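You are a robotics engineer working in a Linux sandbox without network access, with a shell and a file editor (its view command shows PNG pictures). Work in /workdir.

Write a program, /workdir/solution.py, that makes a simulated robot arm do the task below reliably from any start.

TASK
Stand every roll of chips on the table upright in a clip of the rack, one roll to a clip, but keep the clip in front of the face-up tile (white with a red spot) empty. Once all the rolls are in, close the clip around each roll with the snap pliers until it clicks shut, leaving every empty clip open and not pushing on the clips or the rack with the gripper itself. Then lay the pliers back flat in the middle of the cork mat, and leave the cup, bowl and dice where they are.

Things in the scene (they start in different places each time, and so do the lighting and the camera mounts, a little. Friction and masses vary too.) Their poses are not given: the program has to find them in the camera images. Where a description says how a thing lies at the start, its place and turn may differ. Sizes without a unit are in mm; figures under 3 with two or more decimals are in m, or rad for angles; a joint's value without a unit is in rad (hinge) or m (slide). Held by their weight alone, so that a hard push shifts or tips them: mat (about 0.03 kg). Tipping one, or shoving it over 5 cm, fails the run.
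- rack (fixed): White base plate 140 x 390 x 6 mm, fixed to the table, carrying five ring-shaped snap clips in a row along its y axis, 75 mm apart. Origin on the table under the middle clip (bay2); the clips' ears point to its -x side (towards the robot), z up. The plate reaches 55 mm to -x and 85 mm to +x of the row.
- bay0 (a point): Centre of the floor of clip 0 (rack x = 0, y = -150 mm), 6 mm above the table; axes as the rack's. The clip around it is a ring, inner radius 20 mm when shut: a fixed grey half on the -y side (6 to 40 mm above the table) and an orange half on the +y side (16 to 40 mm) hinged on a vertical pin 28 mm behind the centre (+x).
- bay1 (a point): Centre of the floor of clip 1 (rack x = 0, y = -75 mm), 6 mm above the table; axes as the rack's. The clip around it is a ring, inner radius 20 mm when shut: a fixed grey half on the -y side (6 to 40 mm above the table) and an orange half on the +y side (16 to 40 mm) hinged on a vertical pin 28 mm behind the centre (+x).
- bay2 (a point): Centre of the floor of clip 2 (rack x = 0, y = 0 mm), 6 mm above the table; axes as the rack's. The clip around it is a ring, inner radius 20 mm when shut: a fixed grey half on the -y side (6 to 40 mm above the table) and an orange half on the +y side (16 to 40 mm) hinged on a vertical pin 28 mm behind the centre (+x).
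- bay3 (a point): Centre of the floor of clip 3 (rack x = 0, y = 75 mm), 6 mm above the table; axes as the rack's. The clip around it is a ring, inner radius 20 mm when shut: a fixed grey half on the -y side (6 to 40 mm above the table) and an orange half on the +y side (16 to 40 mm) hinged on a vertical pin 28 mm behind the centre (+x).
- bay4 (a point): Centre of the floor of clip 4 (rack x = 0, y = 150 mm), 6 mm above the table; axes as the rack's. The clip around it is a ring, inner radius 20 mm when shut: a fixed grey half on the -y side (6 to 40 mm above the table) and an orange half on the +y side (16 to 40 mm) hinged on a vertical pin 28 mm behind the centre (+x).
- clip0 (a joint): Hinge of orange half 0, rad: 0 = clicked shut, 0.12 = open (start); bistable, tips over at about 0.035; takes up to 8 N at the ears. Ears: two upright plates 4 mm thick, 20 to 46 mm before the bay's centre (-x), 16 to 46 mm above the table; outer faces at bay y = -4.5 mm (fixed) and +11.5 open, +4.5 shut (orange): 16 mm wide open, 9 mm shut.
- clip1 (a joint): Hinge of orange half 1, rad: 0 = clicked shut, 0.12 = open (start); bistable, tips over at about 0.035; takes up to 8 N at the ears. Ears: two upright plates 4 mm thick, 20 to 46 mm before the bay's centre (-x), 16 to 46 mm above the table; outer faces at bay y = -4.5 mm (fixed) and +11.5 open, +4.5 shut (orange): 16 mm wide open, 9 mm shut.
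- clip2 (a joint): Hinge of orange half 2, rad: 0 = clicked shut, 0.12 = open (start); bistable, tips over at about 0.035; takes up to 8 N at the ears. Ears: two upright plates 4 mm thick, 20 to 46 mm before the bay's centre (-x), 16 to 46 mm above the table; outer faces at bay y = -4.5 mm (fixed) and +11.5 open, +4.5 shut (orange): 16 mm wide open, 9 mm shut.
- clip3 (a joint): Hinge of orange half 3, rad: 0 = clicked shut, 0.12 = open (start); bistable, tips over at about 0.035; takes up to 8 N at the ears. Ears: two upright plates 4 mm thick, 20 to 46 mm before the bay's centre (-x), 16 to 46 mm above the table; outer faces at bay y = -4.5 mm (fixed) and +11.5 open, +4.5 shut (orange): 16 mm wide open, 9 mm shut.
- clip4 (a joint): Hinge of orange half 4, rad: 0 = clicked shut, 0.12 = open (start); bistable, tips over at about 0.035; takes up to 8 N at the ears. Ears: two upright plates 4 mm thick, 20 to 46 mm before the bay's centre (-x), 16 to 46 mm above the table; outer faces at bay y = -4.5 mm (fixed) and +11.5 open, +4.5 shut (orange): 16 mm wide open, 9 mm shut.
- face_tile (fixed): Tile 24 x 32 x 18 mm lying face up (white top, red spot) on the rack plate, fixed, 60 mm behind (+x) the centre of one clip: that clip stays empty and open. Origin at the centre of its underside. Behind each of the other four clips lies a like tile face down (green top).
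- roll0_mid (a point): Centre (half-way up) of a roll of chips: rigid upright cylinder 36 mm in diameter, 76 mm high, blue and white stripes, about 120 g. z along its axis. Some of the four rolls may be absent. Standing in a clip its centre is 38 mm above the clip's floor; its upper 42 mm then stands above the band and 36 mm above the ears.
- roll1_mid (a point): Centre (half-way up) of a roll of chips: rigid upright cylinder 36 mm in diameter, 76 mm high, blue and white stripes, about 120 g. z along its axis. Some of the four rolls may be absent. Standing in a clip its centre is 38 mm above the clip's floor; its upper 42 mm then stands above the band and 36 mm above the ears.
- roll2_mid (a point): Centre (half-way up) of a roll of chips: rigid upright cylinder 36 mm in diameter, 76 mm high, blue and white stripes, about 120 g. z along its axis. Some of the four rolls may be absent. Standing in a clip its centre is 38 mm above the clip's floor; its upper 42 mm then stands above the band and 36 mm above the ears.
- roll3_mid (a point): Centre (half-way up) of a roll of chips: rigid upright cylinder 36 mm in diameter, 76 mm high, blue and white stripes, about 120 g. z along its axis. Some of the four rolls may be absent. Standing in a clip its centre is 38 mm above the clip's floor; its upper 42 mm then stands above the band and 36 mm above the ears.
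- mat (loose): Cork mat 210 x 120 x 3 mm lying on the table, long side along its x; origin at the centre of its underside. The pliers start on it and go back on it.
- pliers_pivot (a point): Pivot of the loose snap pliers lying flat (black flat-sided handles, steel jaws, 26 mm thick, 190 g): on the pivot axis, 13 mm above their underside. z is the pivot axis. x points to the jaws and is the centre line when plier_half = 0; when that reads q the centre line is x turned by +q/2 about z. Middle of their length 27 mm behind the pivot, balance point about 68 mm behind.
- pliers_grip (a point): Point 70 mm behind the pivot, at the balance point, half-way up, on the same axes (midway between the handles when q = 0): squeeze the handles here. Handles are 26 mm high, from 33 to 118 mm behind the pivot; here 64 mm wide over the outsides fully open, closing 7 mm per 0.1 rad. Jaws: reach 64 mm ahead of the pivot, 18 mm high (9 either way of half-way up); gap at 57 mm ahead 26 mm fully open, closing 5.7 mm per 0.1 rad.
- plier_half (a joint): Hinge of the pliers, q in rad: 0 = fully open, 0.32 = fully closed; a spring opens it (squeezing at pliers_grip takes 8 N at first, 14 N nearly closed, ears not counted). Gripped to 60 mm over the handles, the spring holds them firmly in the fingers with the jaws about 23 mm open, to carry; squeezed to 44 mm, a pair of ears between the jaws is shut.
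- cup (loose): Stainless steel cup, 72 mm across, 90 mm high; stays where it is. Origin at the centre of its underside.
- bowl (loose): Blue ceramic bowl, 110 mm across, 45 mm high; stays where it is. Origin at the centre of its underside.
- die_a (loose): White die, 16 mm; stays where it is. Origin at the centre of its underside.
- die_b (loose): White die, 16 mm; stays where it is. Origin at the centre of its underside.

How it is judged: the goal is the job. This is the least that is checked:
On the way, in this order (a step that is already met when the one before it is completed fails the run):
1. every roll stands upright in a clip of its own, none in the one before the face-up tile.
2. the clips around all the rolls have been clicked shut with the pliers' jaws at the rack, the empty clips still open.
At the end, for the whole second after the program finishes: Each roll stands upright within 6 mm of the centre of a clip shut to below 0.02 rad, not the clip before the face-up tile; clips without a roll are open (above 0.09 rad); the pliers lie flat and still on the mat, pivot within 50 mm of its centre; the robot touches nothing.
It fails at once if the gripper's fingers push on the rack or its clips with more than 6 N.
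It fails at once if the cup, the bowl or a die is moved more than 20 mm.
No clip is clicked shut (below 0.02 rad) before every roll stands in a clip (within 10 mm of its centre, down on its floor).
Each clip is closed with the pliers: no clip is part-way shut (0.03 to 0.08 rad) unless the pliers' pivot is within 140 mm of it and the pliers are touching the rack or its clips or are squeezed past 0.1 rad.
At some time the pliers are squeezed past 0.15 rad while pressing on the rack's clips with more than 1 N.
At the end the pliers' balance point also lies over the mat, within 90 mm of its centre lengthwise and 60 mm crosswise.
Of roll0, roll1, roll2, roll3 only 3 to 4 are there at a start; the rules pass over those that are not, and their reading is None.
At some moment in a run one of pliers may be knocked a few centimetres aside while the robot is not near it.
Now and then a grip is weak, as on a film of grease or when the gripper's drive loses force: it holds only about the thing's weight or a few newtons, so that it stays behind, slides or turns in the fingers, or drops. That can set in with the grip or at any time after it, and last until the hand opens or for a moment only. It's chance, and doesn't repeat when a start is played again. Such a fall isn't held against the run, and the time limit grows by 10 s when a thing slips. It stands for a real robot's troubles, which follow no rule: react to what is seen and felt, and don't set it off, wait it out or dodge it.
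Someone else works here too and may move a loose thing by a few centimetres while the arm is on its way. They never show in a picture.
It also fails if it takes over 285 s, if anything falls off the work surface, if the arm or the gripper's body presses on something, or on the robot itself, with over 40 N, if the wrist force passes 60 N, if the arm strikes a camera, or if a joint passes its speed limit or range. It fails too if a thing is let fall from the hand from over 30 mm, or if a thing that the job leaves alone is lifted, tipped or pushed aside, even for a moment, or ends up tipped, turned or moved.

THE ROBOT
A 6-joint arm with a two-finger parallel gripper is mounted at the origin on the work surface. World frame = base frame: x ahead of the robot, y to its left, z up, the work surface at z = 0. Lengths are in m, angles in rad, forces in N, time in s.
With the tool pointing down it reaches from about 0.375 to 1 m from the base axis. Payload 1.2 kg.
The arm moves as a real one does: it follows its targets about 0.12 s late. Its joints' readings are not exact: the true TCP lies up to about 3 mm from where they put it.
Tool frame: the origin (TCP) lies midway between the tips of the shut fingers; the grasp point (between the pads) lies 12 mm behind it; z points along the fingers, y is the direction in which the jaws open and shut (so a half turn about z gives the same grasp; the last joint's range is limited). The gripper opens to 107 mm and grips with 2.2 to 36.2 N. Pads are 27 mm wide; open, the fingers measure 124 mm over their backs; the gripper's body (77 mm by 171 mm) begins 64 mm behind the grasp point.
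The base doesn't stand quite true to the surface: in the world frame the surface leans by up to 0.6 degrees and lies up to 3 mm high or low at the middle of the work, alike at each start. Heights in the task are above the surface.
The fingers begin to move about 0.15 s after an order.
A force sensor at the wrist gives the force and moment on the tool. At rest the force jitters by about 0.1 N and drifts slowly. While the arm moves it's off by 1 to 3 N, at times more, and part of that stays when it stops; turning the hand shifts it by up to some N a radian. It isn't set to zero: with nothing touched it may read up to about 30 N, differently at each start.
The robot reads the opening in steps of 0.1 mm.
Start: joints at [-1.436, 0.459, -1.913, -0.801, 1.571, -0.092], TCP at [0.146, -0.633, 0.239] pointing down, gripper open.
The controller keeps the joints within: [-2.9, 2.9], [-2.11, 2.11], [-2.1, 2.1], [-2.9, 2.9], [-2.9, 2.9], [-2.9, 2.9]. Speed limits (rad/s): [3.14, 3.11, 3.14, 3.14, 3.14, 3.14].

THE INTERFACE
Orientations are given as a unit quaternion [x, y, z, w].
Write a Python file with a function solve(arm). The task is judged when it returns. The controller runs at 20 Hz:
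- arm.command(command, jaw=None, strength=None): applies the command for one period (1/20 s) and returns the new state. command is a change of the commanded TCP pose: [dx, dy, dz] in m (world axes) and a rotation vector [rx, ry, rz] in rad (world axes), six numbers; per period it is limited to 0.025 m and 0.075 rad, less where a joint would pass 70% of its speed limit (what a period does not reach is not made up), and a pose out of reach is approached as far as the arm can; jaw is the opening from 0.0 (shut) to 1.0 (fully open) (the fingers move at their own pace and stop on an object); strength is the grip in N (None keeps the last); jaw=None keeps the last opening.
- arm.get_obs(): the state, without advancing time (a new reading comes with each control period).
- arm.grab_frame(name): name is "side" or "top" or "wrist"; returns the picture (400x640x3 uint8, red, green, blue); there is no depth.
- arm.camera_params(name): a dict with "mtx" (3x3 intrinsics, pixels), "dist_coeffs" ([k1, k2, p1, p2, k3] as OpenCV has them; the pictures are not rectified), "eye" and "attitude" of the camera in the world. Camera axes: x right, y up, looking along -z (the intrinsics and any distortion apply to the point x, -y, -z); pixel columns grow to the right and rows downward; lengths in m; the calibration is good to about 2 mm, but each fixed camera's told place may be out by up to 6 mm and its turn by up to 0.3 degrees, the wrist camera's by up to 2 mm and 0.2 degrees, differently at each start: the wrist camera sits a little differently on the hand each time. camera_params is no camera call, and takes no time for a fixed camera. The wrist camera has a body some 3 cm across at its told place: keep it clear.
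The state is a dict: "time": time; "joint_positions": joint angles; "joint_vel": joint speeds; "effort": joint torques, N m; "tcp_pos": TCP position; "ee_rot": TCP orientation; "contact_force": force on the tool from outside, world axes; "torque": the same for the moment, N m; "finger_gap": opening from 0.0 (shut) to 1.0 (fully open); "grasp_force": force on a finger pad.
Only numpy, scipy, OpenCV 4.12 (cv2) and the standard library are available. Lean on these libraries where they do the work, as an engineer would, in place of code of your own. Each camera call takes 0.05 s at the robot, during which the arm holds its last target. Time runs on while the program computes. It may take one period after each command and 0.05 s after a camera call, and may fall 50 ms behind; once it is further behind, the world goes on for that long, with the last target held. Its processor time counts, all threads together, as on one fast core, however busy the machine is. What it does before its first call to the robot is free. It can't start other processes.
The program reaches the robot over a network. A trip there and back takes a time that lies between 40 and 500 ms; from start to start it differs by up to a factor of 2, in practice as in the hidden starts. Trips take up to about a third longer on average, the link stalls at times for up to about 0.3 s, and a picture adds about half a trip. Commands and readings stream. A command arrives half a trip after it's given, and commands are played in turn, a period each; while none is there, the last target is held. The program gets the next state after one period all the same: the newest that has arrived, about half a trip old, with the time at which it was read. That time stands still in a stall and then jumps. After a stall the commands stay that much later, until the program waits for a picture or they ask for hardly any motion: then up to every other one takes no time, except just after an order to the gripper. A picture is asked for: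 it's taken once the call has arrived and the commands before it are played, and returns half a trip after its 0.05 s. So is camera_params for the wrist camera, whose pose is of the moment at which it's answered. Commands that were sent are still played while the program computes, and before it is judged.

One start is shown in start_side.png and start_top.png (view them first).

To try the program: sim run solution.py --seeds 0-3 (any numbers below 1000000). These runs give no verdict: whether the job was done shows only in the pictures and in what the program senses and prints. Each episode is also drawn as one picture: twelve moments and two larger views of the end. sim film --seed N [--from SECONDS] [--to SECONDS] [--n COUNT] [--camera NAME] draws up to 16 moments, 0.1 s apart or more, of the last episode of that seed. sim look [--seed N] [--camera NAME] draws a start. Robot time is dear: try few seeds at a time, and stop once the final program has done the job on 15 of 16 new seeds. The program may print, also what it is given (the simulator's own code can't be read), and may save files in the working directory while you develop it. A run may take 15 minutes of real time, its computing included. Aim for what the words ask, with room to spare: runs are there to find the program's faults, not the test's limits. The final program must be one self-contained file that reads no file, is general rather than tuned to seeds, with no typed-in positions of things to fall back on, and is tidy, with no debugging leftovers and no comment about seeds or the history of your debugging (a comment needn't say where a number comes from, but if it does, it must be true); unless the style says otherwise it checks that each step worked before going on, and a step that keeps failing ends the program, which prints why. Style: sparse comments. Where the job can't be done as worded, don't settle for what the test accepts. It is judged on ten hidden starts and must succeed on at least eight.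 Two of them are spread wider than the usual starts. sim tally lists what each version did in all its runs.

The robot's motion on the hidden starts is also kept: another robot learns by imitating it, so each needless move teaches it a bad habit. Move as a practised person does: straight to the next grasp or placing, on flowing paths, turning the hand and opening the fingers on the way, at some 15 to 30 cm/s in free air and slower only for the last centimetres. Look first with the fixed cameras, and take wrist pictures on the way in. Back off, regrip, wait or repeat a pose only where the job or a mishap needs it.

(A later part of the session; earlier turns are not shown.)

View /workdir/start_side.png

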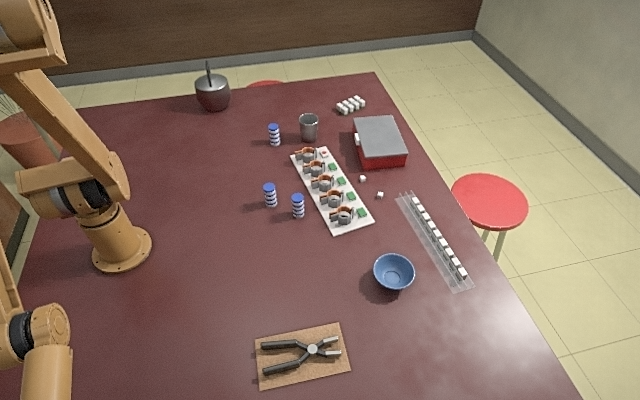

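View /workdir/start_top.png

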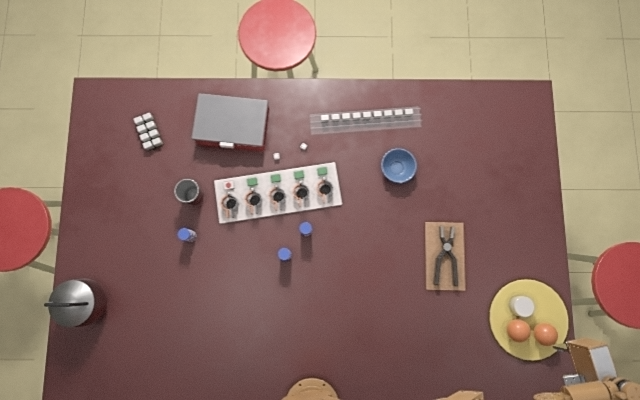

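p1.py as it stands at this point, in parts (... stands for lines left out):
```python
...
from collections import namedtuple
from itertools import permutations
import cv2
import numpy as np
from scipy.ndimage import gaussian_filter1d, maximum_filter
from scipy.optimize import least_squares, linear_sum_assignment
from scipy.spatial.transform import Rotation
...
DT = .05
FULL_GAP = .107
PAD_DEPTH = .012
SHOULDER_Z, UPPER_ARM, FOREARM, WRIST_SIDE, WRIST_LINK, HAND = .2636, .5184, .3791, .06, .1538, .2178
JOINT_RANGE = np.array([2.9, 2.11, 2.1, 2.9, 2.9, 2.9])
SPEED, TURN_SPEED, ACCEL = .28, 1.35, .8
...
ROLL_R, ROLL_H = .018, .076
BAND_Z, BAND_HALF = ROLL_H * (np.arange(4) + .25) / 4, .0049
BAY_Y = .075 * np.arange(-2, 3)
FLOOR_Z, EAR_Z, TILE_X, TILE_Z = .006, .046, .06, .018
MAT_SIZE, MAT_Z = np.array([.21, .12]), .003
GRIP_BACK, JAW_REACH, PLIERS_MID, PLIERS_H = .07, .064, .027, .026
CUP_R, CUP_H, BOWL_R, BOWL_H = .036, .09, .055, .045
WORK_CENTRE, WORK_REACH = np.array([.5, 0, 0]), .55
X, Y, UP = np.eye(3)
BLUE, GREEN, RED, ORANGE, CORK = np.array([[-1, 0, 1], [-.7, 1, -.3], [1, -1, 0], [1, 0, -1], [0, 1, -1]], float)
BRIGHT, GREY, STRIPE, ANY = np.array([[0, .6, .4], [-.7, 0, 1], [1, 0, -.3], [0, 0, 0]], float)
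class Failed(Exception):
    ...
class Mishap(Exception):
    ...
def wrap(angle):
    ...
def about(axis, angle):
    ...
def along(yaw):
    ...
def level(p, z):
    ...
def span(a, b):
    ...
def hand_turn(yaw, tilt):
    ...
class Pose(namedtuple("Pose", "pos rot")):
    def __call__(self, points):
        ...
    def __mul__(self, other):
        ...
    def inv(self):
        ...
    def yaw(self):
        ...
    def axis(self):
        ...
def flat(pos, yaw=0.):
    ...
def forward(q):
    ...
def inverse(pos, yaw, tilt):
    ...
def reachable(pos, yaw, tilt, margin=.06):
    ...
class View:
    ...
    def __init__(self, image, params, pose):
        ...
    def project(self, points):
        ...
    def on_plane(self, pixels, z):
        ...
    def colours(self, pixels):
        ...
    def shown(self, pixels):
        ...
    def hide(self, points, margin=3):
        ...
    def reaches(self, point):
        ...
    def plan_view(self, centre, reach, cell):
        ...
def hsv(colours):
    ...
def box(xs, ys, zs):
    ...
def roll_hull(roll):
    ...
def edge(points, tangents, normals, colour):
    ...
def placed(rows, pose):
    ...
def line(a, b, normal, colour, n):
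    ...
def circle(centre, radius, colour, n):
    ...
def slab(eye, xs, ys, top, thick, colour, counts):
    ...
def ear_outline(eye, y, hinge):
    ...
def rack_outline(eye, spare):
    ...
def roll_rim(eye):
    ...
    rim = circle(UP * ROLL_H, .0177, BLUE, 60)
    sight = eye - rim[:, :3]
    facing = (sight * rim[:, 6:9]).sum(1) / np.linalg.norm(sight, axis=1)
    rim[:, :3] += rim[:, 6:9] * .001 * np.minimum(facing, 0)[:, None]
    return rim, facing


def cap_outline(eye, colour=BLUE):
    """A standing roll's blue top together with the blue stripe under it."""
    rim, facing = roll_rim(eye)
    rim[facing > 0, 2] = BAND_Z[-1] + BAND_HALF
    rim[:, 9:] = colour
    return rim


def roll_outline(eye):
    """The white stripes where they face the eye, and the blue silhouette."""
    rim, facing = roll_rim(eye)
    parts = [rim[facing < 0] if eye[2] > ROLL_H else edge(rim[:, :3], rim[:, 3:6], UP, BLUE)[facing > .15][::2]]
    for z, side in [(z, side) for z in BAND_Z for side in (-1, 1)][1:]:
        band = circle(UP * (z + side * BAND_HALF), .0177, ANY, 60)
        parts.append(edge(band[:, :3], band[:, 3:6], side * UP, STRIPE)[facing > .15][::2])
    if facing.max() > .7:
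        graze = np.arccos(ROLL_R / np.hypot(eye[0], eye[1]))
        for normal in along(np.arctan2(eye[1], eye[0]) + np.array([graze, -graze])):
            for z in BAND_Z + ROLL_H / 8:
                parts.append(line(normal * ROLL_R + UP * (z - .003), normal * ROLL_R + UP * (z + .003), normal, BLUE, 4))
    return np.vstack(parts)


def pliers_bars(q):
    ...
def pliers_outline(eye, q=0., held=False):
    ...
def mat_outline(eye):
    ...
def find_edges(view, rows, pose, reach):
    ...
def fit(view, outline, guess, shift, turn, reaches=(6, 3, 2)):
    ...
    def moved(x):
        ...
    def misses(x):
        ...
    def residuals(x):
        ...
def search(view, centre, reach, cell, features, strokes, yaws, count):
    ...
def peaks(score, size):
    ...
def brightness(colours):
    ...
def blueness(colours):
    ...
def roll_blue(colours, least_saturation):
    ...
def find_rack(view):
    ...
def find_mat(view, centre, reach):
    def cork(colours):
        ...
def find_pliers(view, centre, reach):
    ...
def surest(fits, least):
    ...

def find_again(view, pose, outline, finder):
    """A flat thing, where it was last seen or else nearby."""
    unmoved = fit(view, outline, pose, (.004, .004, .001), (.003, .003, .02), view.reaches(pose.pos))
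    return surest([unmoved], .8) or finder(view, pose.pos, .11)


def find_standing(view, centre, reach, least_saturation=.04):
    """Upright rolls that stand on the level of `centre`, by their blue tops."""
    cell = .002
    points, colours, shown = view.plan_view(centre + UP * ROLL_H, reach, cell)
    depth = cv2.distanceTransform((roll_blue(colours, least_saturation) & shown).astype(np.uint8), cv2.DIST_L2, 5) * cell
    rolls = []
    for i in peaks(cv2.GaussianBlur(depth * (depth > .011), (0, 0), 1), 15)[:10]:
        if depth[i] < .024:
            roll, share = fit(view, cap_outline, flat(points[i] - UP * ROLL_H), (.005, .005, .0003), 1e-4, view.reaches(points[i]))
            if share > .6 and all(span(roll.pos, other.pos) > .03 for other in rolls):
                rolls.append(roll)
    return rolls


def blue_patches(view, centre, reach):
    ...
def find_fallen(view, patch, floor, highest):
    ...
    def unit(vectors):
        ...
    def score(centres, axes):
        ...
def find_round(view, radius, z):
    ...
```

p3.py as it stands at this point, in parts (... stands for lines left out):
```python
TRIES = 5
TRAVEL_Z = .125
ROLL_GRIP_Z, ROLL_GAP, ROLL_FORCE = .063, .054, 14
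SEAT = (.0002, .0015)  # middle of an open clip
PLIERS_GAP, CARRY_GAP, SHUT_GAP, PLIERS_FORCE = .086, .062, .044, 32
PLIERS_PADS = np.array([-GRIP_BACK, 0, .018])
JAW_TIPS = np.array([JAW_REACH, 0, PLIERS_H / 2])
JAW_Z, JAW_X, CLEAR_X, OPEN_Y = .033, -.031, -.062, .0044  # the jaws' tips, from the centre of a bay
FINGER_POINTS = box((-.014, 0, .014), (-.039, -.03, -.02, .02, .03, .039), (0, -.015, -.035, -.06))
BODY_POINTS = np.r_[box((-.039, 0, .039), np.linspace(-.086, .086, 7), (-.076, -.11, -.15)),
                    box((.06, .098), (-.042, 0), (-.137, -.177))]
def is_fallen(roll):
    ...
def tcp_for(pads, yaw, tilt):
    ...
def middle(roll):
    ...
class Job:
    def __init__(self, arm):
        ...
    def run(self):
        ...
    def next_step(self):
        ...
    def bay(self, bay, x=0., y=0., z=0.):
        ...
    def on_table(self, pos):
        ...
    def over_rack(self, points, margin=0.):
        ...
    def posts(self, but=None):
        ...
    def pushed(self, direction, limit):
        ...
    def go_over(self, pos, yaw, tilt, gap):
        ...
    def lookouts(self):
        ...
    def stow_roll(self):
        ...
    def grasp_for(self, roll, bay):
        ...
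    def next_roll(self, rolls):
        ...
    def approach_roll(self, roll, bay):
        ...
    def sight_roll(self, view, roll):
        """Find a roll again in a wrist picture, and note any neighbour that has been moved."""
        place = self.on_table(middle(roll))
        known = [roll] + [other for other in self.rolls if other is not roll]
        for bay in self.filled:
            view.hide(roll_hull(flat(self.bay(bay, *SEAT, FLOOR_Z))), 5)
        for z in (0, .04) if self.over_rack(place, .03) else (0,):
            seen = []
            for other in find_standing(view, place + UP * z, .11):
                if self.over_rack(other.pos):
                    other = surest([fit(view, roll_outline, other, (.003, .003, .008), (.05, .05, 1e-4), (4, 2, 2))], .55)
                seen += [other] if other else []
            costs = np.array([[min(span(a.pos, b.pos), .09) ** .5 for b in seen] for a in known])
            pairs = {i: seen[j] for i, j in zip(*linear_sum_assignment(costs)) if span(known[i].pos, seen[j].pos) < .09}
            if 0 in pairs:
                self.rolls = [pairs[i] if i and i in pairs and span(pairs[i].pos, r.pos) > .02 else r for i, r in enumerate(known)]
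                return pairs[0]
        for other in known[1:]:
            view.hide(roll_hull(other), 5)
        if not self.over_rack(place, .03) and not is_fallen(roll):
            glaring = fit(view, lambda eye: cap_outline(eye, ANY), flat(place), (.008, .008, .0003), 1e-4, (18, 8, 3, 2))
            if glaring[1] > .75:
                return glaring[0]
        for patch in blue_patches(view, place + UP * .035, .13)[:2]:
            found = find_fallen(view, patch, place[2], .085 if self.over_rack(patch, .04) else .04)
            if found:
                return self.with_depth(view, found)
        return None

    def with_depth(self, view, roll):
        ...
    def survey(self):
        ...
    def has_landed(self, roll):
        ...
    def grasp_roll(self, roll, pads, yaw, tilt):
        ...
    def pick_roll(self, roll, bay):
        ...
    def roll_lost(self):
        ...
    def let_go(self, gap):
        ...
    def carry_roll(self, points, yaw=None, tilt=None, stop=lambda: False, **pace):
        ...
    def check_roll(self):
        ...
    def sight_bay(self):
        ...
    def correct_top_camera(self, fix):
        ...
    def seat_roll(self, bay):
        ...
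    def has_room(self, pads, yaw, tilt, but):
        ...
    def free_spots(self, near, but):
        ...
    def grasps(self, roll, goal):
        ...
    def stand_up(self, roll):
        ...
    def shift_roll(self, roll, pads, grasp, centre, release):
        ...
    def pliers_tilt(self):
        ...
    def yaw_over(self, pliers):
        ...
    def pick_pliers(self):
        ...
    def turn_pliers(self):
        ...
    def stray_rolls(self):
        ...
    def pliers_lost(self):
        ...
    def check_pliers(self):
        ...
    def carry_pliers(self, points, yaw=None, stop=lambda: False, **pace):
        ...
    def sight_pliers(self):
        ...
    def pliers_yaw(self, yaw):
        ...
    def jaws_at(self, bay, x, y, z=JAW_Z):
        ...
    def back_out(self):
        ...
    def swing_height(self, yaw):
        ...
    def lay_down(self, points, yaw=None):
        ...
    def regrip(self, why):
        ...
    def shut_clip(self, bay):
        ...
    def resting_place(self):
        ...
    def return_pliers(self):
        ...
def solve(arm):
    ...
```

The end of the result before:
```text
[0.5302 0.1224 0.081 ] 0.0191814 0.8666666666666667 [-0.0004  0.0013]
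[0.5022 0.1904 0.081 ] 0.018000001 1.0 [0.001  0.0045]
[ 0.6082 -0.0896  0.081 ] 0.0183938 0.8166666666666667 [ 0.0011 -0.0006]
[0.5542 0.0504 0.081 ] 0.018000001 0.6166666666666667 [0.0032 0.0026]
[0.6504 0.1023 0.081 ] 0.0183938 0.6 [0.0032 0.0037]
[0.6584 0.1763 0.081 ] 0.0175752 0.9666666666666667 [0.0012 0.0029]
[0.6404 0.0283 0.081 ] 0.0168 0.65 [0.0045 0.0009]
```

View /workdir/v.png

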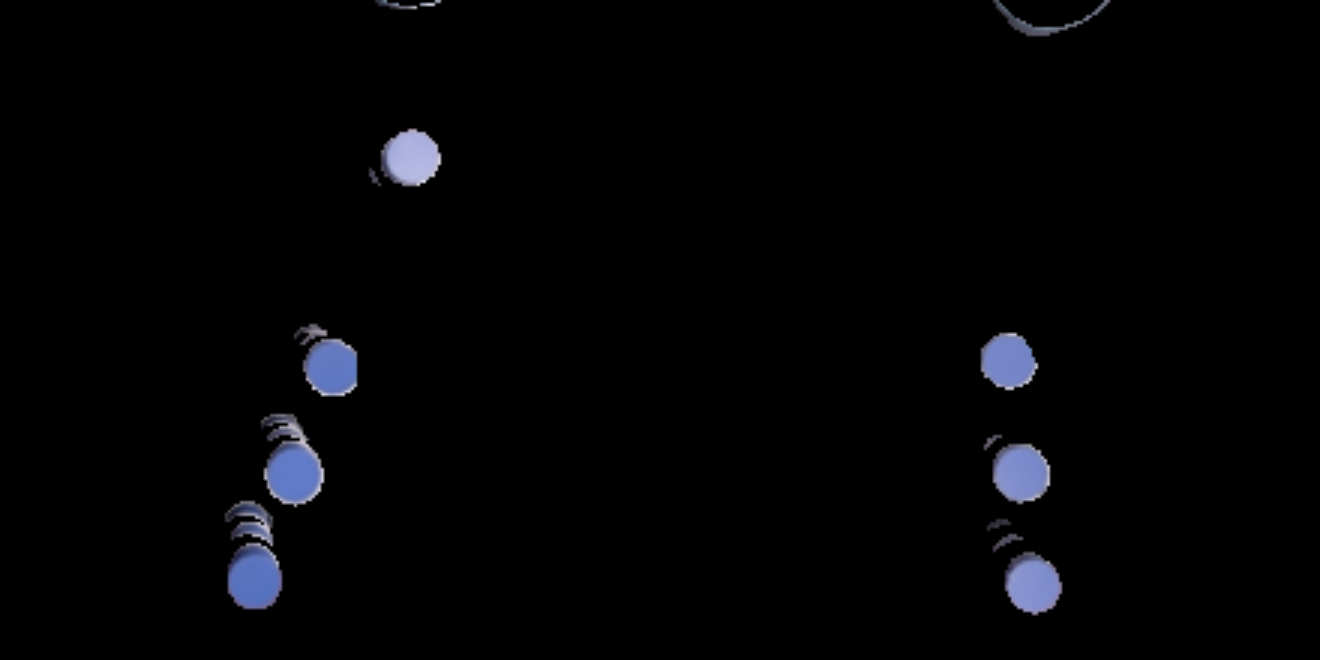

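```bash
cd /workdir; python3 - <<'E'
def rep(s,a,b):
    assert a in s,a
    return s.replace(a,b)
s=open('p1.py').read()
a=s.index('def cap_outline');b=s.index('def roll_outline')
s=s[:a]+'''def cap_outline(eye, colour, near_z):
    rim, facing = roll_rim(eye)
    rim[facing > 0, 2] = near_z
    rim[:, 9:] = colour
    return rim


'''+s[b:]
s=rep(s,'''            roll, share = fit(view, cap_outline, flat(points[i] - UP * ROLL_H), (.005, .005, .0003), 1e-4, view.reaches(points[i]))
            if share > .6 and all''','''            roll = surest(fit_cap(view, points[i] - UP * ROLL_H, BLUE, view.reaches(points[i])), .6)
            if roll and all''')
s=rep(s,'''def find_standing''','''def fit_cap(view, foot, colour, reaches):
    """Fits of a standing roll's top. As the light falls, the blue stripe under it joins the top or not."""
    return [fit(view, lambda eye: cap_outline(eye, colour, near_z), flat(foot), (.006, .006, .0003), 1e-4, reaches)
            for near_z in (BAND_Z[-1] + BAND_HALF, ROLL_H)]


def find_standing''')
open('p1.py','w').write(s)
s=open('p3.py').read()
a=s.index("            glaring = fit(");b=s.index("        for patch in blue_patches(view, place")
s=s[:a]+'''            glaring = surest(fit_cap(view, place, ANY, (18, 8, 3, 2)), .75)
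            if glaring:
                return glaring
'''+s[b:]
open('p3.py','w').write(s)
E
cat p3.py
```

```text

# ---------------------------------------------------------------- the job

TRIES = 5
TRAVEL_Z = .125
ROLL_GRIP_Z, ROLL_GAP, ROLL_FORCE = .063, .054, 14
SEAT = (.0002, .0015)  # middle of an open clip
PLIERS_GAP, CARRY_GAP, SHUT_GAP, PLIERS_FORCE = .086, .062, .044, 32
PLIERS_PADS = np.array([-GRIP_BACK, 0, .018])
JAW_TIPS = np.array([JAW_REACH, 0, PLIERS_H / 2])
JAW_Z, JAW_X, CLEAR_X, OPEN_Y = .033, -.031, -.062, .0044  # the jaws' tips, from the centre of a bay
FINGER_POINTS = box((-.014, 0, .014), (-.039, -.03, -.02, .02, .03, .039), (0, -.015, -.035, -.06))
BODY_POINTS = np.r_[box((-.039, 0, .039), np.linspace(-.086, .086, 7), (-.076, -.11, -.15)),
                    box((.06, .098), (-.042, 0), (-.137, -.177))]


def is_fallen(roll):
    return roll.axis[2] < .99


def tcp_for(pads, yaw, tilt):
    return Pose(pads, hand_turn(yaw, tilt)) * flat(UP * PAD_DEPTH)


def middle(roll):
    return roll(UP * ROLL_H / 2)


class Job:
    def __init__(self, arm):
        self.hand = Hand(arm)
        top, side = self.hand.look("top"), self.hand.look("side")
        rack = find_rack(top) or find_rack(side)
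        self.mat = find_mat(top, WORK_CENTRE, WORK_REACH) or find_mat(side, WORK_CENTRE, WORK_REACH)
        self.pliers = self.mat and (find_pliers(top, self.mat(UP * MAT_Z), .1) or find_pliers(side, self.mat(UP * MAT_Z), .1))
        self.cup, self.bowl = find_round(top, CUP_R, CUP_H), find_round(top, BOWL_R, BOWL_H)
        self.rolls = find_standing(top, WORK_CENTRE, WORK_REACH)
        if len(self.rolls) < 4:  # glare may hide one from above
            self.rolls += [roll for roll in find_standing(side, WORK_CENTRE, WORK_REACH, .24)
                           if all(span(roll.pos, other.pos) > .04 for other in self.rolls)]
        if not (rack and self.pliers and 0 < len(self.rolls) < 5):
            raise Failed("cannot make out the rack, the rolls, the mat or the pliers")
        self.rack, self.spare = rack
        self.total = len(self.rolls)
        self.filled, self.shut = set(), set()
        self.held = self.as_gripped = None
        self.rack_from = {}
        self.rack_fits = self.mishaps = self.shifts = 0
        note('rack', self.rack.pos, self.rack.yaw, self.spare, [r.pos[:2] for r in self.rolls])

    def run(self):
        done = False
        while not done:
            progress = len(self.filled) + len(self.shut)
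            try:
                done = self.next_step()
            except Mishap as what:
                print(f"{self.hand.obs['time']:.1f} s: {what}")
                self.mishaps += 1
                if self.mishaps > TRIES:
                    raise Failed(f"a step keeps failing: {what}")
            if len(self.filled) + len(self.shut) > progress:
                self.mishaps = 0

    def next_step(self):
        if len(self.filled) < self.total:
            self.stow_roll()
        elif self.held is None:
            self.pick_pliers()
        elif self.filled - self.shut:
            self.shut_clip(min(self.filled - self.shut))
        else:
            self.return_pliers()
            return True
        return False

    def bay(self, bay, x=0., y=0., z=0.):
        return self.rack([x, BAY_Y[bay] + y, z])

    def on_table(self, pos):
        return level(pos, self.rack.pos[2] - (pos - self.rack.pos)[:2] @ self.rack.axis[:2])

    def over_rack(self, points, margin=0.):
        local = self.rack.inv()(points)
        return (np.abs(local[..., 0] - .015) < .07 + margin) & (np.abs(local[..., 1]) < .195 + margin)

    def posts(self, but=None):
        """Tall things in the way, as (place, radius, height)."""
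        rolls = [(middle(roll), ROLL_H / 2, middle(roll)[2] + ROLL_R) if is_fallen(roll) else (roll.pos, ROLL_R, ROLL_H)
                 for roll in self.rolls if roll is not but]
        return (rolls + [(self.bay(bay), ROLL_R, FLOOR_Z + ROLL_H) for bay in self.filled]
                + [(self.cup, CUP_R + .004, CUP_H), (self.bowl, BOWL_R, BOWL_H)])

    def pushed(self, direction, limit):
        """A test for a force from outside along `direction`, counted from now."""
        zero = self.hand.force
        return lambda: (self.hand.force - zero) @ direction > limit

    def go_over(self, pos, yaw, tilt, gap):
        hand = self.hand
        if hand.yaw is None:
            hand.swing_in(pos, yaw, tilt, gap=gap)
        else:
            if hand.pos[2] < .1 and (span(hand.pos, pos) < .06 or abs(hand.tilt) > .5):
                hand.move([level(hand.pos, .11)])
            hand.move([level(hand.pos, max(hand.pos[2], pos[2])), pos], yaw, tilt, gap=gap)

    def lookouts(self):
        """Pictures from the top camera with the arm drawn aside, first one way, then the other."""
        for bearing in (-.9, .9):
            self.go_over(along(bearing) * .48 + UP * .2, bearing / 2, 0, None)
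            self.hand.hold(.1)
            yield self.hand.look("top")

    # Rolls

    def stow_roll(self):
        if not self.rolls:
            self.survey()
        fallen = [roll for roll in self.rolls if is_fallen(roll) or self.over_rack(roll.pos)]
        roll, bay = self.next_roll(fallen[:1] or self.rolls)
        roll = self.approach_roll(roll, bay)
        if is_fallen(roll):
            self.stand_up(roll)
        elif not self.has_landed(roll):
            self.pick_roll(roll, bay)
            self.seat_roll(bay)

    def grasp_for(self, roll, bay):
        """Heading, tilt and cost of the best grasp that reaches both the roll and the bay: clear of the
        roll's neighbours, square to the rack, and tilted only as far as distant places call for."""
        turns, tilts = np.meshgrid(np.linspace(-1.6, 1.6, 33), np.arange(0, .6, .05))
        yaws, cost = self.rack.yaw + turns, np.abs(turns) + 4 * tilts
        for pos, radius, height in self.posts(roll):
            if height > .04:
                x, y = np.abs(along(yaws) @ (pos - roll.pos)), np.abs(along(yaws + np.pi / 2) @ (pos - roll.pos))
                room = np.hypot(np.maximum(x - .015 - .03 * np.sin(tilts), 0), np.maximum(y - ROLL_GAP / 2 - .01, 0))
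                cost += 300 * np.maximum(.012 + radius - room, 0)
        for z in (.05, TRAVEL_Z + EAR_Z):
            cost += 100 * ~reachable(level(middle(roll), z), yaws, tilts, .1)
            cost += 100 * ~reachable(self.bay(bay, .015, z=z), self.rack.yaw, tilts, .08)
        best = cost.argmin()
        return yaws.flat[best], tilts.flat[best], cost.flat[best]

    def next_roll(self, rolls):
        """First roll and bay of the shortest tour that stows these rolls."""
        spots = {bay: self.bay(bay) for bay in range(5) if bay != self.spare and bay not in self.filled}
        carry = {(i, bay): span(roll.pos, spots[bay]) + .07 * self.grasp_for(roll, bay)[2]
                 for i, roll in enumerate(rolls) for bay in spots}
        fetch = {(i, bay): span(roll.pos, spot) for i, roll in enumerate(rolls)
                 for bay, spot in {**spots, None: self.hand.pos}.items()}
        tours = [(order, bays) for order in permutations(range(len(rolls))) for bays in permutations(spots, len(rolls))]
        order, bays = min(tours, key=lambda t: sum(carry[k] for k in zip(*t)) + sum(fetch[k] for k in zip(t[0], (None, *t[1]))))
        return rolls[order[0]], bays[0]

    def approach_roll(self, roll, bay):
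        """Stop above a roll and look at it; follow it if it has been moved."""
        for _ in range(3):
            yaw, tilt, _ = self.grasp_for(roll, bay)
            hover = level(middle(roll), TRAVEL_Z + EAR_Z * self.over_rack(middle(roll), .02))
            self.go_over(hover + (UP - along(yaw)) * .02 * max(self.mishaps - 1, 0), yaw, tilt, ROLL_GAP)
            found = self.sight_roll(self.hand.look(), roll)
            if found is None:
                self.rolls = []
                raise Mishap("a roll is not where it was")
            note('roll', (found.pos - roll.pos) * 1e3, middle(found), found.axis)
            self.rolls = [found if other is roll else other for other in self.rolls]
            roll = found
            if is_fallen(roll) or span(roll.pos, self.hand.pos) < .04:
                break
        return roll

    def sight_roll(self, view, roll):
        """Find a roll again in a wrist picture, and note any neighbour that has been moved."""
        place = self.on_table(middle(roll))
        known = [roll] + [other for other in self.rolls if other is not roll]
        for bay in self.filled:
            view.hide(roll_hull(flat(self.bay(bay, *SEAT, FLOOR_Z))), 5)
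        for z in (0, .04) if self.over_rack(place, .03) else (0,):
            seen = []
            for other in find_standing(view, place + UP * z, .11):
                if self.over_rack(other.pos):
                    other = surest([fit(view, roll_outline, other, (.003, .003, .008), (.05, .05, 1e-4), (4, 2, 2))], .55)
                seen += [other] if other else []
            costs = np.array([[min(span(a.pos, b.pos), .09) ** .5 for b in seen] for a in known])
            pairs = {i: seen[j] for i, j in zip(*linear_sum_assignment(costs)) if span(known[i].pos, seen[j].pos) < .09}
            if 0 in pairs:
                self.rolls = [pairs[i] if i and i in pairs and span(pairs[i].pos, r.pos) > .02 else r for i, r in enumerate(known)]
                return pairs[0]
        for other in known[1:]:
            view.hide(roll_hull(other), 5)
        if not self.over_rack(place, .03) and not is_fallen(roll):
            glaring = surest(fit_cap(view, place, ANY, (18, 8, 3, 2)), .75)
            if glaring:
                return glaring
        for patch in blue_patches(view, place + UP * .035, .13)[:2]:
            found = find_fallen(view, patch, place[2], .085 if self.over_rack(patch, .04) else .04)
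            if found:
                return self.with_depth(view, found)
        return None

    def with_depth(self, view, roll):
        """One picture says little about how high a fallen roll lies: go by the table, or by a second picture."""
        hand, centre = self.hand, middle(roll)
        floor = self.on_table(centre)[2]
        if not self.over_rack(centre, .04) and abs(roll.axis[2]) < .2:
            rot = Rotation.align_vectors([level(roll.axis, 0)], [UP])[0]
            return Pose(view.on_plane(view.project(centre), floor + ROLL_R)[0], rot) * flat(-UP * ROLL_H / 2)
        hand.move([level(centre - along(hand.yaw) * .07, hand.pos[2])])
        second = hand.look()
        again = find_fallen(second, view.on_plane(view.project(centre), floor + .045)[0], floor, .085)
        if again is None:
            return None
        rays = np.column_stack([centre - view.eye, second.eye - middle(again)])
        centre = view.eye + rays[:, 0] * np.linalg.lstsq(rays, second.eye - view.eye)[0][0]
        return Pose(centre, roll.rot) * flat(-UP * ROLL_H / 2)

    def survey(self):
        """Find the rolls that are not yet in their clips."""
        for view in self.lookouts():
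            self.rolls = [roll for roll in find_standing(view, WORK_CENTRE, WORK_REACH)
                          if all(span(roll.pos, self.bay(bay)) > .03 for bay in self.filled)]
            for roll in self.rolls + [flat(self.bay(bay, z=FLOOR_Z)) for bay in self.filled]:
                view.hide(roll_hull(roll), 1)
            fallen = [Pose(self.on_table(patch) + UP * ROLL_R - X * ROLL_H / 2, about(Y, np.pi / 2))
                      for patch in blue_patches(view, WORK_CENTRE + UP * .03, WORK_REACH) if span(patch, self.bowl) > .02]
            self.rolls = (self.rolls + fallen)[:self.total - len(self.filled)]
            note('survey', [(middle(r), is_fallen(r)) for r in self.rolls])
            if self.rolls:
                return
        raise Mishap("cannot find a missing roll")

    def has_landed(self, roll):
        """Count a roll in that has slipped into a clip that it may use."""
        for bay in set(range(5)) - {self.spare}:
            off = roll.pos - self.bay(bay, *SEAT, FLOOR_Z)
            if span(off, 0) < .007 and abs(off[2]) < .008:
                self.rolls = [other for other in self.rolls if other is not roll]
                self.filled.add(bay)
                return True
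        return False

    def grasp_roll(self, roll, pads, yaw, tilt):
        """Bring the middle of the pads to `pads` and grip."""
        hand = self.hand
        tcp, start = tcp_for(pads, yaw, tilt).pos, hand.pos
        if not hand.move([level(tcp, min(start[2], tcp[2] + .048)), tcp], yaw, tilt, radius=.02,
                         slow=[(.015, .08)], stop=self.pushed(UP, 7)):
            hand.move([level(hand.pos, start[2])])
            raise Mishap("the fingers met something on the way to a roll")
        hand.fingers(0, ROLL_FORCE)
        hand.hold(1.2, until=lambda: self.roll_lost() or hand.grip > 1 and hand.gap < 2 * ROLL_R + .002)
        if abs(hand.gap - 2 * ROLL_R) > .003:
            self.let_go(ROLL_GAP)
            raise Mishap("the fingers did not close on the roll")
        self.rolls = [other for other in self.rolls if other is not roll]
        held = hand.pose.inv() * roll
        self.held = Pose(held.pos - Y * middle(held)[1], held.rot)

    def pick_roll(self, roll, bay):
        yaw, tilt, _ = self.grasp_for(roll, bay)
        if abs(yaw - self.hand.yaw) < .15 and abs(tilt - self.hand.tilt) < .06:
            yaw, tilt = self.hand.yaw, self.hand.tilt
        self.grasp_roll(roll, roll(UP * ROLL_GRIP_Z), yaw, tilt)
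        self.held = Pose(self.held.pos, hand_turn(0, tilt).inv())

    def roll_lost(self):
        return self.hand.gap < 2 * ROLL_R - .005

    def let_go(self, gap):
        self.hand.fingers(gap)
        self.hand.hold(.2)
        self.held = None

    def carry_roll(self, points, yaw=None, tilt=None, stop=lambda: False, **pace):
        hand = self.hand
        done = not self.roll_lost() and hand.move(points, yaw, tilt, stop=lambda: self.roll_lost() or stop(), **pace)
        self.check_roll()
        return done

    def check_roll(self):
        if self.roll_lost():
            self.rolls.append(flat(self.on_table(middle(self.hand.measured() * self.held))))
            self.held = None
            self.hand.fingers(ROLL_GAP)
            raise Mishap("a roll slipped from the fingers")

    def sight_bay(self):
        """Measure the held roll and the rack in one picture, so that the camera's errors cancel."""
        hand = self.hand
        view = hand.look()
        self.check_roll()
        guess = view.tcp * self.held
        roll, share = fit(view, roll_outline, guess, .002, (.004, .015, 1e-4), (4, 2, 2))
        if share < .8:
            slid = [guess * Pose(UP * (ROLL_GRIP_Z + dz), about(Y, swing)) * flat(-UP * ROLL_GRIP_Z)
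                    for dz in (-.018, -.012, -.006, 0, .006, .012) for swing in (-.12, 0, .12)]
            roll, share = max([(roll, share + .05)] + [fit(view, roll_outline, g, (.004, .002, .003), (.004, .06, 1e-4), (6, 3, 2))
                                                       for g in slid], key=lambda f: f[1])
< truncated lines 300-382 >
...f.rack.inv()(spots)[:, 0] < -.115) & (span(spots, self.mat.pos) > .17)
        for pos, radius, _ in self.posts(but):
            clear &= span(spots, pos) > radius + .06
        return [self.on_table(spot) for spot in sorted(spots[clear], key=lambda spot: span(spot, near))]

    def grasps(self, roll, goal):
        """Ways to grip a fallen roll and raise its axis to `goal`, as (pads, yaw, tilt, tilt at the end)."""
        heading, rise = np.arctan2(roll.axis[1], roll.axis[0]), np.arcsin(roll.axis[2])
        ways = [(abs(tilt) + abs(tilt + swing) + abs(2 * tilt + swing) + .2 * abs(yaw), yaw, tilt, tilt + swing)
                for yaw, swing in ((wrap(heading + np.pi), rise - goal), (heading, goal - rise))
                for tilt in (-swing / 2, *np.arange(-.9, 1, .3)) if max(abs(tilt), abs(tilt + swing)) < .95]
        for _, yaw, tilt, end in sorted(ways):
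            pads = (middle(roll) + roll.axis * offset + UP * lift
                    for lift in (.002, .006, .01) for offset in (0, .012, -.012, .024, -.024))
            pads = next((p for p in pads if self.has_room(p, yaw, tilt, roll)), None)
            if pads is not None:
                yield pads, yaw, tilt, end

    def stand_up(self, roll):
        """Stand a fallen roll on the table or, failing that, lay it where there is room to do so."""
        spots = self.free_spots(middle(roll), roll)[:25]
        for goal, height in ((np.pi / 2, ROLL_H / 2), (0, ROLL_R)):
            for pads, yaw, tilt, end in self.grasps(roll, goal):
                grip = hand_turn(yaw, tilt).inv().apply(pads - middle(roll))
                lean = np.pi / 4 * np.sign(-roll.axis @ along(yaw))
                for centre in np.array(spots).reshape(-1, 3) + UP * height:
                    for turn in sorted(np.arange(-1.8, 1.9, .45), key=lambda turn: abs(turn - yaw)):
                        if (self.has_room(centre + hand_turn(turn, end).apply(grip), turn, end, roll)
                                and (goal or self.has_room(centre + UP * .006, turn, lean, roll))):
                            return self.shift_roll(roll, pads, (yaw, tilt), centre, (turn, end))
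        raise Failed("a roll has fallen where the hand cannot get at it")

    def shift_roll(self, roll, pads, grasp, centre, release):
        hand = self.hand
        note('shift_roll', pads, grasp, centre, release)
        self.go_over(level(tcp_for(pads, *grasp).pos, max(TRAVEL_Z, pads[2] + .07)), *grasp, ROLL_GAP + .004)
        self.grasp_roll(roll, pads, *grasp)
        end = centre + UP * .001 - hand_turn(*release).apply(middle(self.held))
        high = TRAVEL_Z + .025
        self.carry_roll([level(hand.pos, high)])
        self.carry_roll([level(end, TRAVEL_Z + .02)], *release)
        self.carry_roll([end], slow=[(.02, .04)], stop=self.pushed(UP, 8))
        roll = hand.pose * self.held
        self.rolls.append(roll if is_fallen(roll) else flat(self.on_table(centre)))
        self.let_go(ROLL_GAP + .004)
        self.shifts += 1
        if self.shifts > 2 * TRIES:
            raise Failed("a fallen roll will not stay upright")

    # Pliers

    def pliers_tilt(self):
        """Clips near the base are only in reach with the fingers swung back."""
        pads = np.array([self.bay(bay, CLEAR_X - .012 - JAW_REACH - GRIP_BACK, 0, .035) for bay in self.filled])
        for tilt in -np.arange(0, .5, .05):
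            if reachable(pads + hand_turn(self.rack.yaw, tilt).apply(UP * PAD_DEPTH), self.rack.yaw, tilt, .04).all():
                return tilt
        raise Failed("the clips are too near the base for the pliers")

    def yaw_over(self, pliers):
        """The hand faces the jaws, unless they point so nearly at the base that its last joint cannot follow."""
        return pliers.yaw + np.pi * (abs(inverse(pliers(PLIERS_PADS), pliers.yaw, 0)[5]) > JOINT_RANGE[5] - .06)

    def pick_pliers(self):
        hand, tilt = self.hand, self.pliers_tilt()
        for _ in range(3):
            hover = level(self.pliers(PLIERS_PADS), TRAVEL_Z + .02 * self.mishaps)
            self.go_over(hover, self.yaw_over(self.pliers), tilt, PLIERS_GAP)
            view = hand.look()
            mat = span(hover, self.mat.pos) < .12 and find_again(view, flat(self.on_table(self.mat.pos), self.mat.yaw), mat_outline, find_mat)
            self.mat = mat or self.mat
            floor = mat.pos[2] + MAT_Z if mat else self.on_table(hover)[2]
            pliers = find_again(view, flat(level(self.pliers.pos, floor), self.pliers.yaw), pliers_outline, find_pliers)
            if pliers is None:
                self.pliers = next(filter(None, (find_pliers(v, WORK_CENTRE, .45) for v in self.lookouts())), self.pliers)
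                raise Mishap("the pliers are not where they were")
            note('pliers', pliers.pos, pliers.yaw, pliers.axis, 'mat', self.mat.pos, self.mat.yaw, bool(mat))
            self.pliers = pliers = flat(pliers.pos, pliers.yaw)
            if span(pliers(PLIERS_PADS), hover) < .04 and abs(wrap(self.yaw_over(pliers) - hand.yaw)) < .5:
                break
        if not self.shut and self.stray_rolls():
            raise Mishap("not every roll is in its clip")
        if self.over_rack(pliers(box((-.084, -.056), (-.054, .054), [0])), .003).any():
            raise Failed("the pliers lie too close to the rack to be picked up")
        grasp = tcp_for(pliers(PLIERS_PADS), self.yaw_over(pliers), tilt).pos
        grasp[2] = max(grasp[2], self.on_table(grasp)[2] + .005) + .01 * abs(tilt)
        if not hand.move([level(grasp, .06), grasp], self.yaw_over(pliers), slow=[(.02, .08)], stop=self.pushed(UP, 8)):
            hand.move([level(hand.pos, TRAVEL_Z)])
            raise Mishap("the fingers met something on the way to the pliers")
        hand.fingers(CARRY_GAP, PLIERS_FORCE)
        if not hand.hold(1, until=lambda: hand.gap < CARRY_GAP + .001 and hand.grip > 4):
            self.let_go(PLIERS_GAP)
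            raise Mishap("the fingers did not get hold of the pliers")
        self.held = self.as_gripped = hand.pose.inv() * pliers * flat(X * .0005)
        if abs(wrap(pliers.yaw - hand.yaw)) > np.pi / 2:
            self.turn_pliers()

    def turn_pliers(self):
        """Pliers held the wrong way round are laid down turned, to be gripped the right way."""
        hand = self.hand
        spot = hand.pos
        self.carry_pliers([spot + UP * .015])
        self.carry_pliers([spot + UP * .016], inverse(spot, hand.yaw, 0)[0] + .55 * np.sign(-inverse(spot, hand.yaw, 0)[5]))
        self.lay_down([spot + UP * .0005])

    def stray_rolls(self):
        """With the arm at the mat the top camera sees the rack: look for rolls outside it and for bare clip floors."""
        view = self.hand.look("top")
        seen = find_standing(view, WORK_CENTRE, WORK_REACH)
        self.rolls = [roll for roll in seen if all(span(roll.pos, self.bay(bay)) > .03 for bay in self.filled)]
        floors = view.colours(view.project(self.rack(box([0], BAY_Y, [FLOOR_Z])))[None])[0]
        self.filled -= {bay for bay in self.filled if floors[bay].max() < 80 and floors[bay] @ BLUE < 8
                        and all(span(roll.pos, self.bay(bay)) > .03 for roll in seen)}
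        note('check', [self.rack.inv()(r.pos)[:2] for r in seen], self.filled)
        self.rolls = self.rolls[:4 - len(self.filled)]
        self.total = max(self.total, len(self.filled) + len(self.rolls))
        return len(self.filled) < self.total

    def pliers_lost(self):
        return self.hand.grip < .3 and self.hand.gap < CARRY_GAP + .001

    def check_pliers(self):
        hand = self.hand
        if self.pliers_lost() and not hand.hold(.1, until=lambda: not self.pliers_lost()):
            pliers = hand.measured() * self.held
            self.pliers, self.held = flat(self.on_table(pliers.pos), pliers.yaw), None
            raise Mishap("the pliers slipped from the fingers")

    def carry_pliers(self, points, yaw=None, stop=lambda: False, **pace):
        done = self.hand.move(points, yaw, stop=lambda: self.pliers_lost() or stop(), **pace)
        if not done and not stop():
            self.check_pliers()
            raise Mishap("the grip on the pliers faltered")
        return done

    def sight_pliers(self):
        """Measure how the handles lie in the fingers. Returns the picture and whether they lie well."""
        hand = self.hand
        view = hand.look()
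        self.check_pliers()
        q = np.clip((.0663 - hand.gap) / .0835, 0, .32)
        grip = flat(-X * GRIP_BACK)
        for shift, play, reaches, least in ((.002, .0003, (6, 3, 2), .6 if self.mishaps else .48), (.008, .004, (20, 10, 5, 3, 2), .5)):
            pose, share = fit(view, lambda eye: placed(pliers_outline(grip(eye), q, True), grip.inv()), view.tcp * self.as_gripped * grip,
                              (shift, .001, play), (.003, play * 8, .01), reaches)
            held = view.tcp.inv() * pose * grip.inv()
            d = self.as_gripped.inv() * held
            note('in hand', share, d(grip.pos) * 1e3 + X * 70, d.rot.as_rotvec(), 'tip', held(JAW_TIPS) * 1e3)
            if share > least:
                self.held = held
                break
        for rear, front, width in pliers_bars(q)[0]:
            view.hide((view.tcp * self.held)(np.r_[rear + box((0,), (-width, width), (0, -PLIERS_H)), front + box((.03,), (-width, width), (0, -PLIERS_H))]))
        slip = (self.as_gripped * grip).inv() * self.held * grip
        return view, share > least and np.linalg.norm(slip.pos) < .012 and slip.rot.magnitude() < .12

    def pliers_yaw(self, yaw):
        """The hand's heading that gives the held pliers this heading."""
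        return yaw - Pose(X, hand_turn(0, self.hand.tilt) * self.held.rot).yaw

    def jaws_at(self, bay, x, y, z=JAW_Z):
        """TCP position that puts the tips of the jaws, square to the rack, at this point of a bay."""
        tips = self.rack_from.get(bay, self.rack)([x, BAY_Y[bay] + y, z])
        pos = tips - hand_turn(self.pliers_yaw(self.rack.yaw), self.hand.tilt).apply(self.held(JAW_TIPS))
        return level(pos, max(pos[2], self.on_table(pos)[2] + .015))

    def back_out(self):
        """Waypoints, if any are needed, that draw the jaws back from the clips."""
        x, y, _ = self.rack.inv()((self.hand.pose * self.held)(JAW_TIPS))
        depth = x - CLEAR_X + .008
        return [self.hand.pos - along(self.rack.yaw) * depth] if depth > .012 and abs(y) < .16 else []

    def swing_height(self, yaw):
        """Pliers that have far to turn sweep a wide circle, so they go over the rolls."""
        return .115 if abs(wrap(yaw - self.hand.yaw)) > 1.1 else .07

    def lay_down(self, points, yaw=None):
        self.carry_pliers(points, yaw, slow=[(.02, .06)], stop=self.pushed(UP, 12))
        pliers = self.hand.pose * self.held
        self.pliers = flat(pliers.pos, pliers.yaw)
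        self.let_go(PLIERS_GAP)

    def regrip(self, why):
        """Put the pliers on the table before the rack, so as to take a fresh hold."""
        back = (self.back_out() or [self.hand.pos - along(self.rack.yaw) * .008])[0]
        underside = (self.hand.pose * self.as_gripped)(-X * GRIP_BACK)
        self.lay_down([back, self.on_table(back) + UP * (self.hand.pos - underside)[2]])
        raise Mishap(why)

    def shut_clip(self, bay):
        hand, yaw = self.hand, self.rack.yaw
        aside = OPEN_Y + .002 * (0, 0, 1, -1)[self.mishaps % 4]
        way = self.back_out()
        if not way:
            front = self.jaws_at(bay, CLEAR_X, aside)
            across = self.rack.inv()(hand.pos)[1] - BAY_Y[bay]
            via = self.jaws_at(bay, CLEAR_X - .025, np.clip(across, -.06, .06), self.swing_height(yaw))
            self.carry_pliers([level(hand.pos, via[2]), via, front], self.pliers_yaw(yaw))
            if not self.sight_pliers()[1]:
                self.regrip("the pliers have shifted in the fingers")
        lined_up = self.jaws_at(bay, CLEAR_X - .008 if way else CLEAR_X + .006, aside)
        blocked = self.pushed(-along(yaw), 6)
        if not self.carry_pliers(way + [lined_up, self.jaws_at(bay, JAW_X, aside)], self.pliers_yaw(yaw),
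                                 radius=.018 if way else .004, slow=[(.02, .06)], stop=blocked):
            self.carry_pliers([self.jaws_at(bay, CLEAR_X - .01, aside)])
            raise Mishap(f"the jaws met the ears of clip {bay}")
        zero = hand.force
        hand.fingers(SHUT_GAP, PLIERS_FORCE)
        hand.hold(.05)
        hand.move([self.jaws_at(bay, JAW_X - .002, 0)])
        # Shut ears stop the handles just short of the ordered gap, with a force well over the spring's.
        clicked = hand.hold(.7, until=lambda: hand.gap < SHUT_GAP + .0018 and hand.grip > 20.5)
        stalled = hand.gap > SHUT_GAP + .0018
        note('  sq', bay, hand.gap * 1e3, hand.grip, self.rack.rot.inv().apply(hand.force - zero))
        hand.fingers(CARRY_GAP)
        hand.hold(.2)
        if clicked:
            self.shut.add(bay)
        if not self.sight_pliers()[1] or stalled:
            self.regrip("the grip on the pliers is too weak" if stalled else "the pliers have shifted in the fingers")
        if not clicked:
            raise Mishap(f"the jaws missed the ears of clip {bay}")

    def resting_place(self):
        """TCP position and heading that lay the held pliers along the middle of the mat."""
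        yaw = self.hand.yaw + wrap(2 * (self.mat.yaw - self.hand.yaw)) / 2
        pos = self.mat.pos + UP * (MAT_Z + .0005) - along(yaw) * (GRIP_BACK - PLIERS_MID)
        return pos - hand_turn(self.pliers_yaw(yaw), self.hand.tilt).apply(self.held(-X * GRIP_BACK)), self.pliers_yaw(yaw)

    def return_pliers(self):
        hand = self.hand
        rest, yaw = self.resting_place()
        way = [point - along(self.rack.yaw) * .02 + UP * .01 for point in self.back_out()] or [level(hand.pos, self.swing_height(yaw))]
        if self.rack.inv()(hand.pos)[1] > BAY_Y[min(self.filled)] - .06:
            way.append(self.jaws_at(min(self.filled), CLEAR_X - .025, -.06, self.swing_height(yaw)))
        self.carry_pliers(way + [rest + UP * .07], yaw)
        view, _ = self.sight_pliers()
        mat = find_again(view, self.mat, mat_outline, find_mat)
        note('mat', mat and (mat.pos - self.mat.pos) * 1e3)
        if mat and span(mat.pos, self.mat.pos) > .006:
            self.mat = flat(level(mat.pos, self.mat.pos[2]), mat.yaw)
        rest, yaw = self.resting_place()
        self.lay_down([rest + UP * .04, rest], yaw)
        hand.move([level(hand.pos, .075)])
        view = hand.look()
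        pliers = find_again(view, self.pliers, pliers_outline, find_pliers)
        note('end', pliers and self.mat.inv()(pliers.pos))
        if pliers is None or span(pliers(-X * PLIERS_MID), self.mat.pos) > .015:
            self.pliers = pliers or self.pliers
            raise Mishap("the pliers do not lie in the middle of the mat")


def solve(arm):
    try:
        Job(arm).run()
    except Failed as reason:
        print("Stopped:", reason)
```

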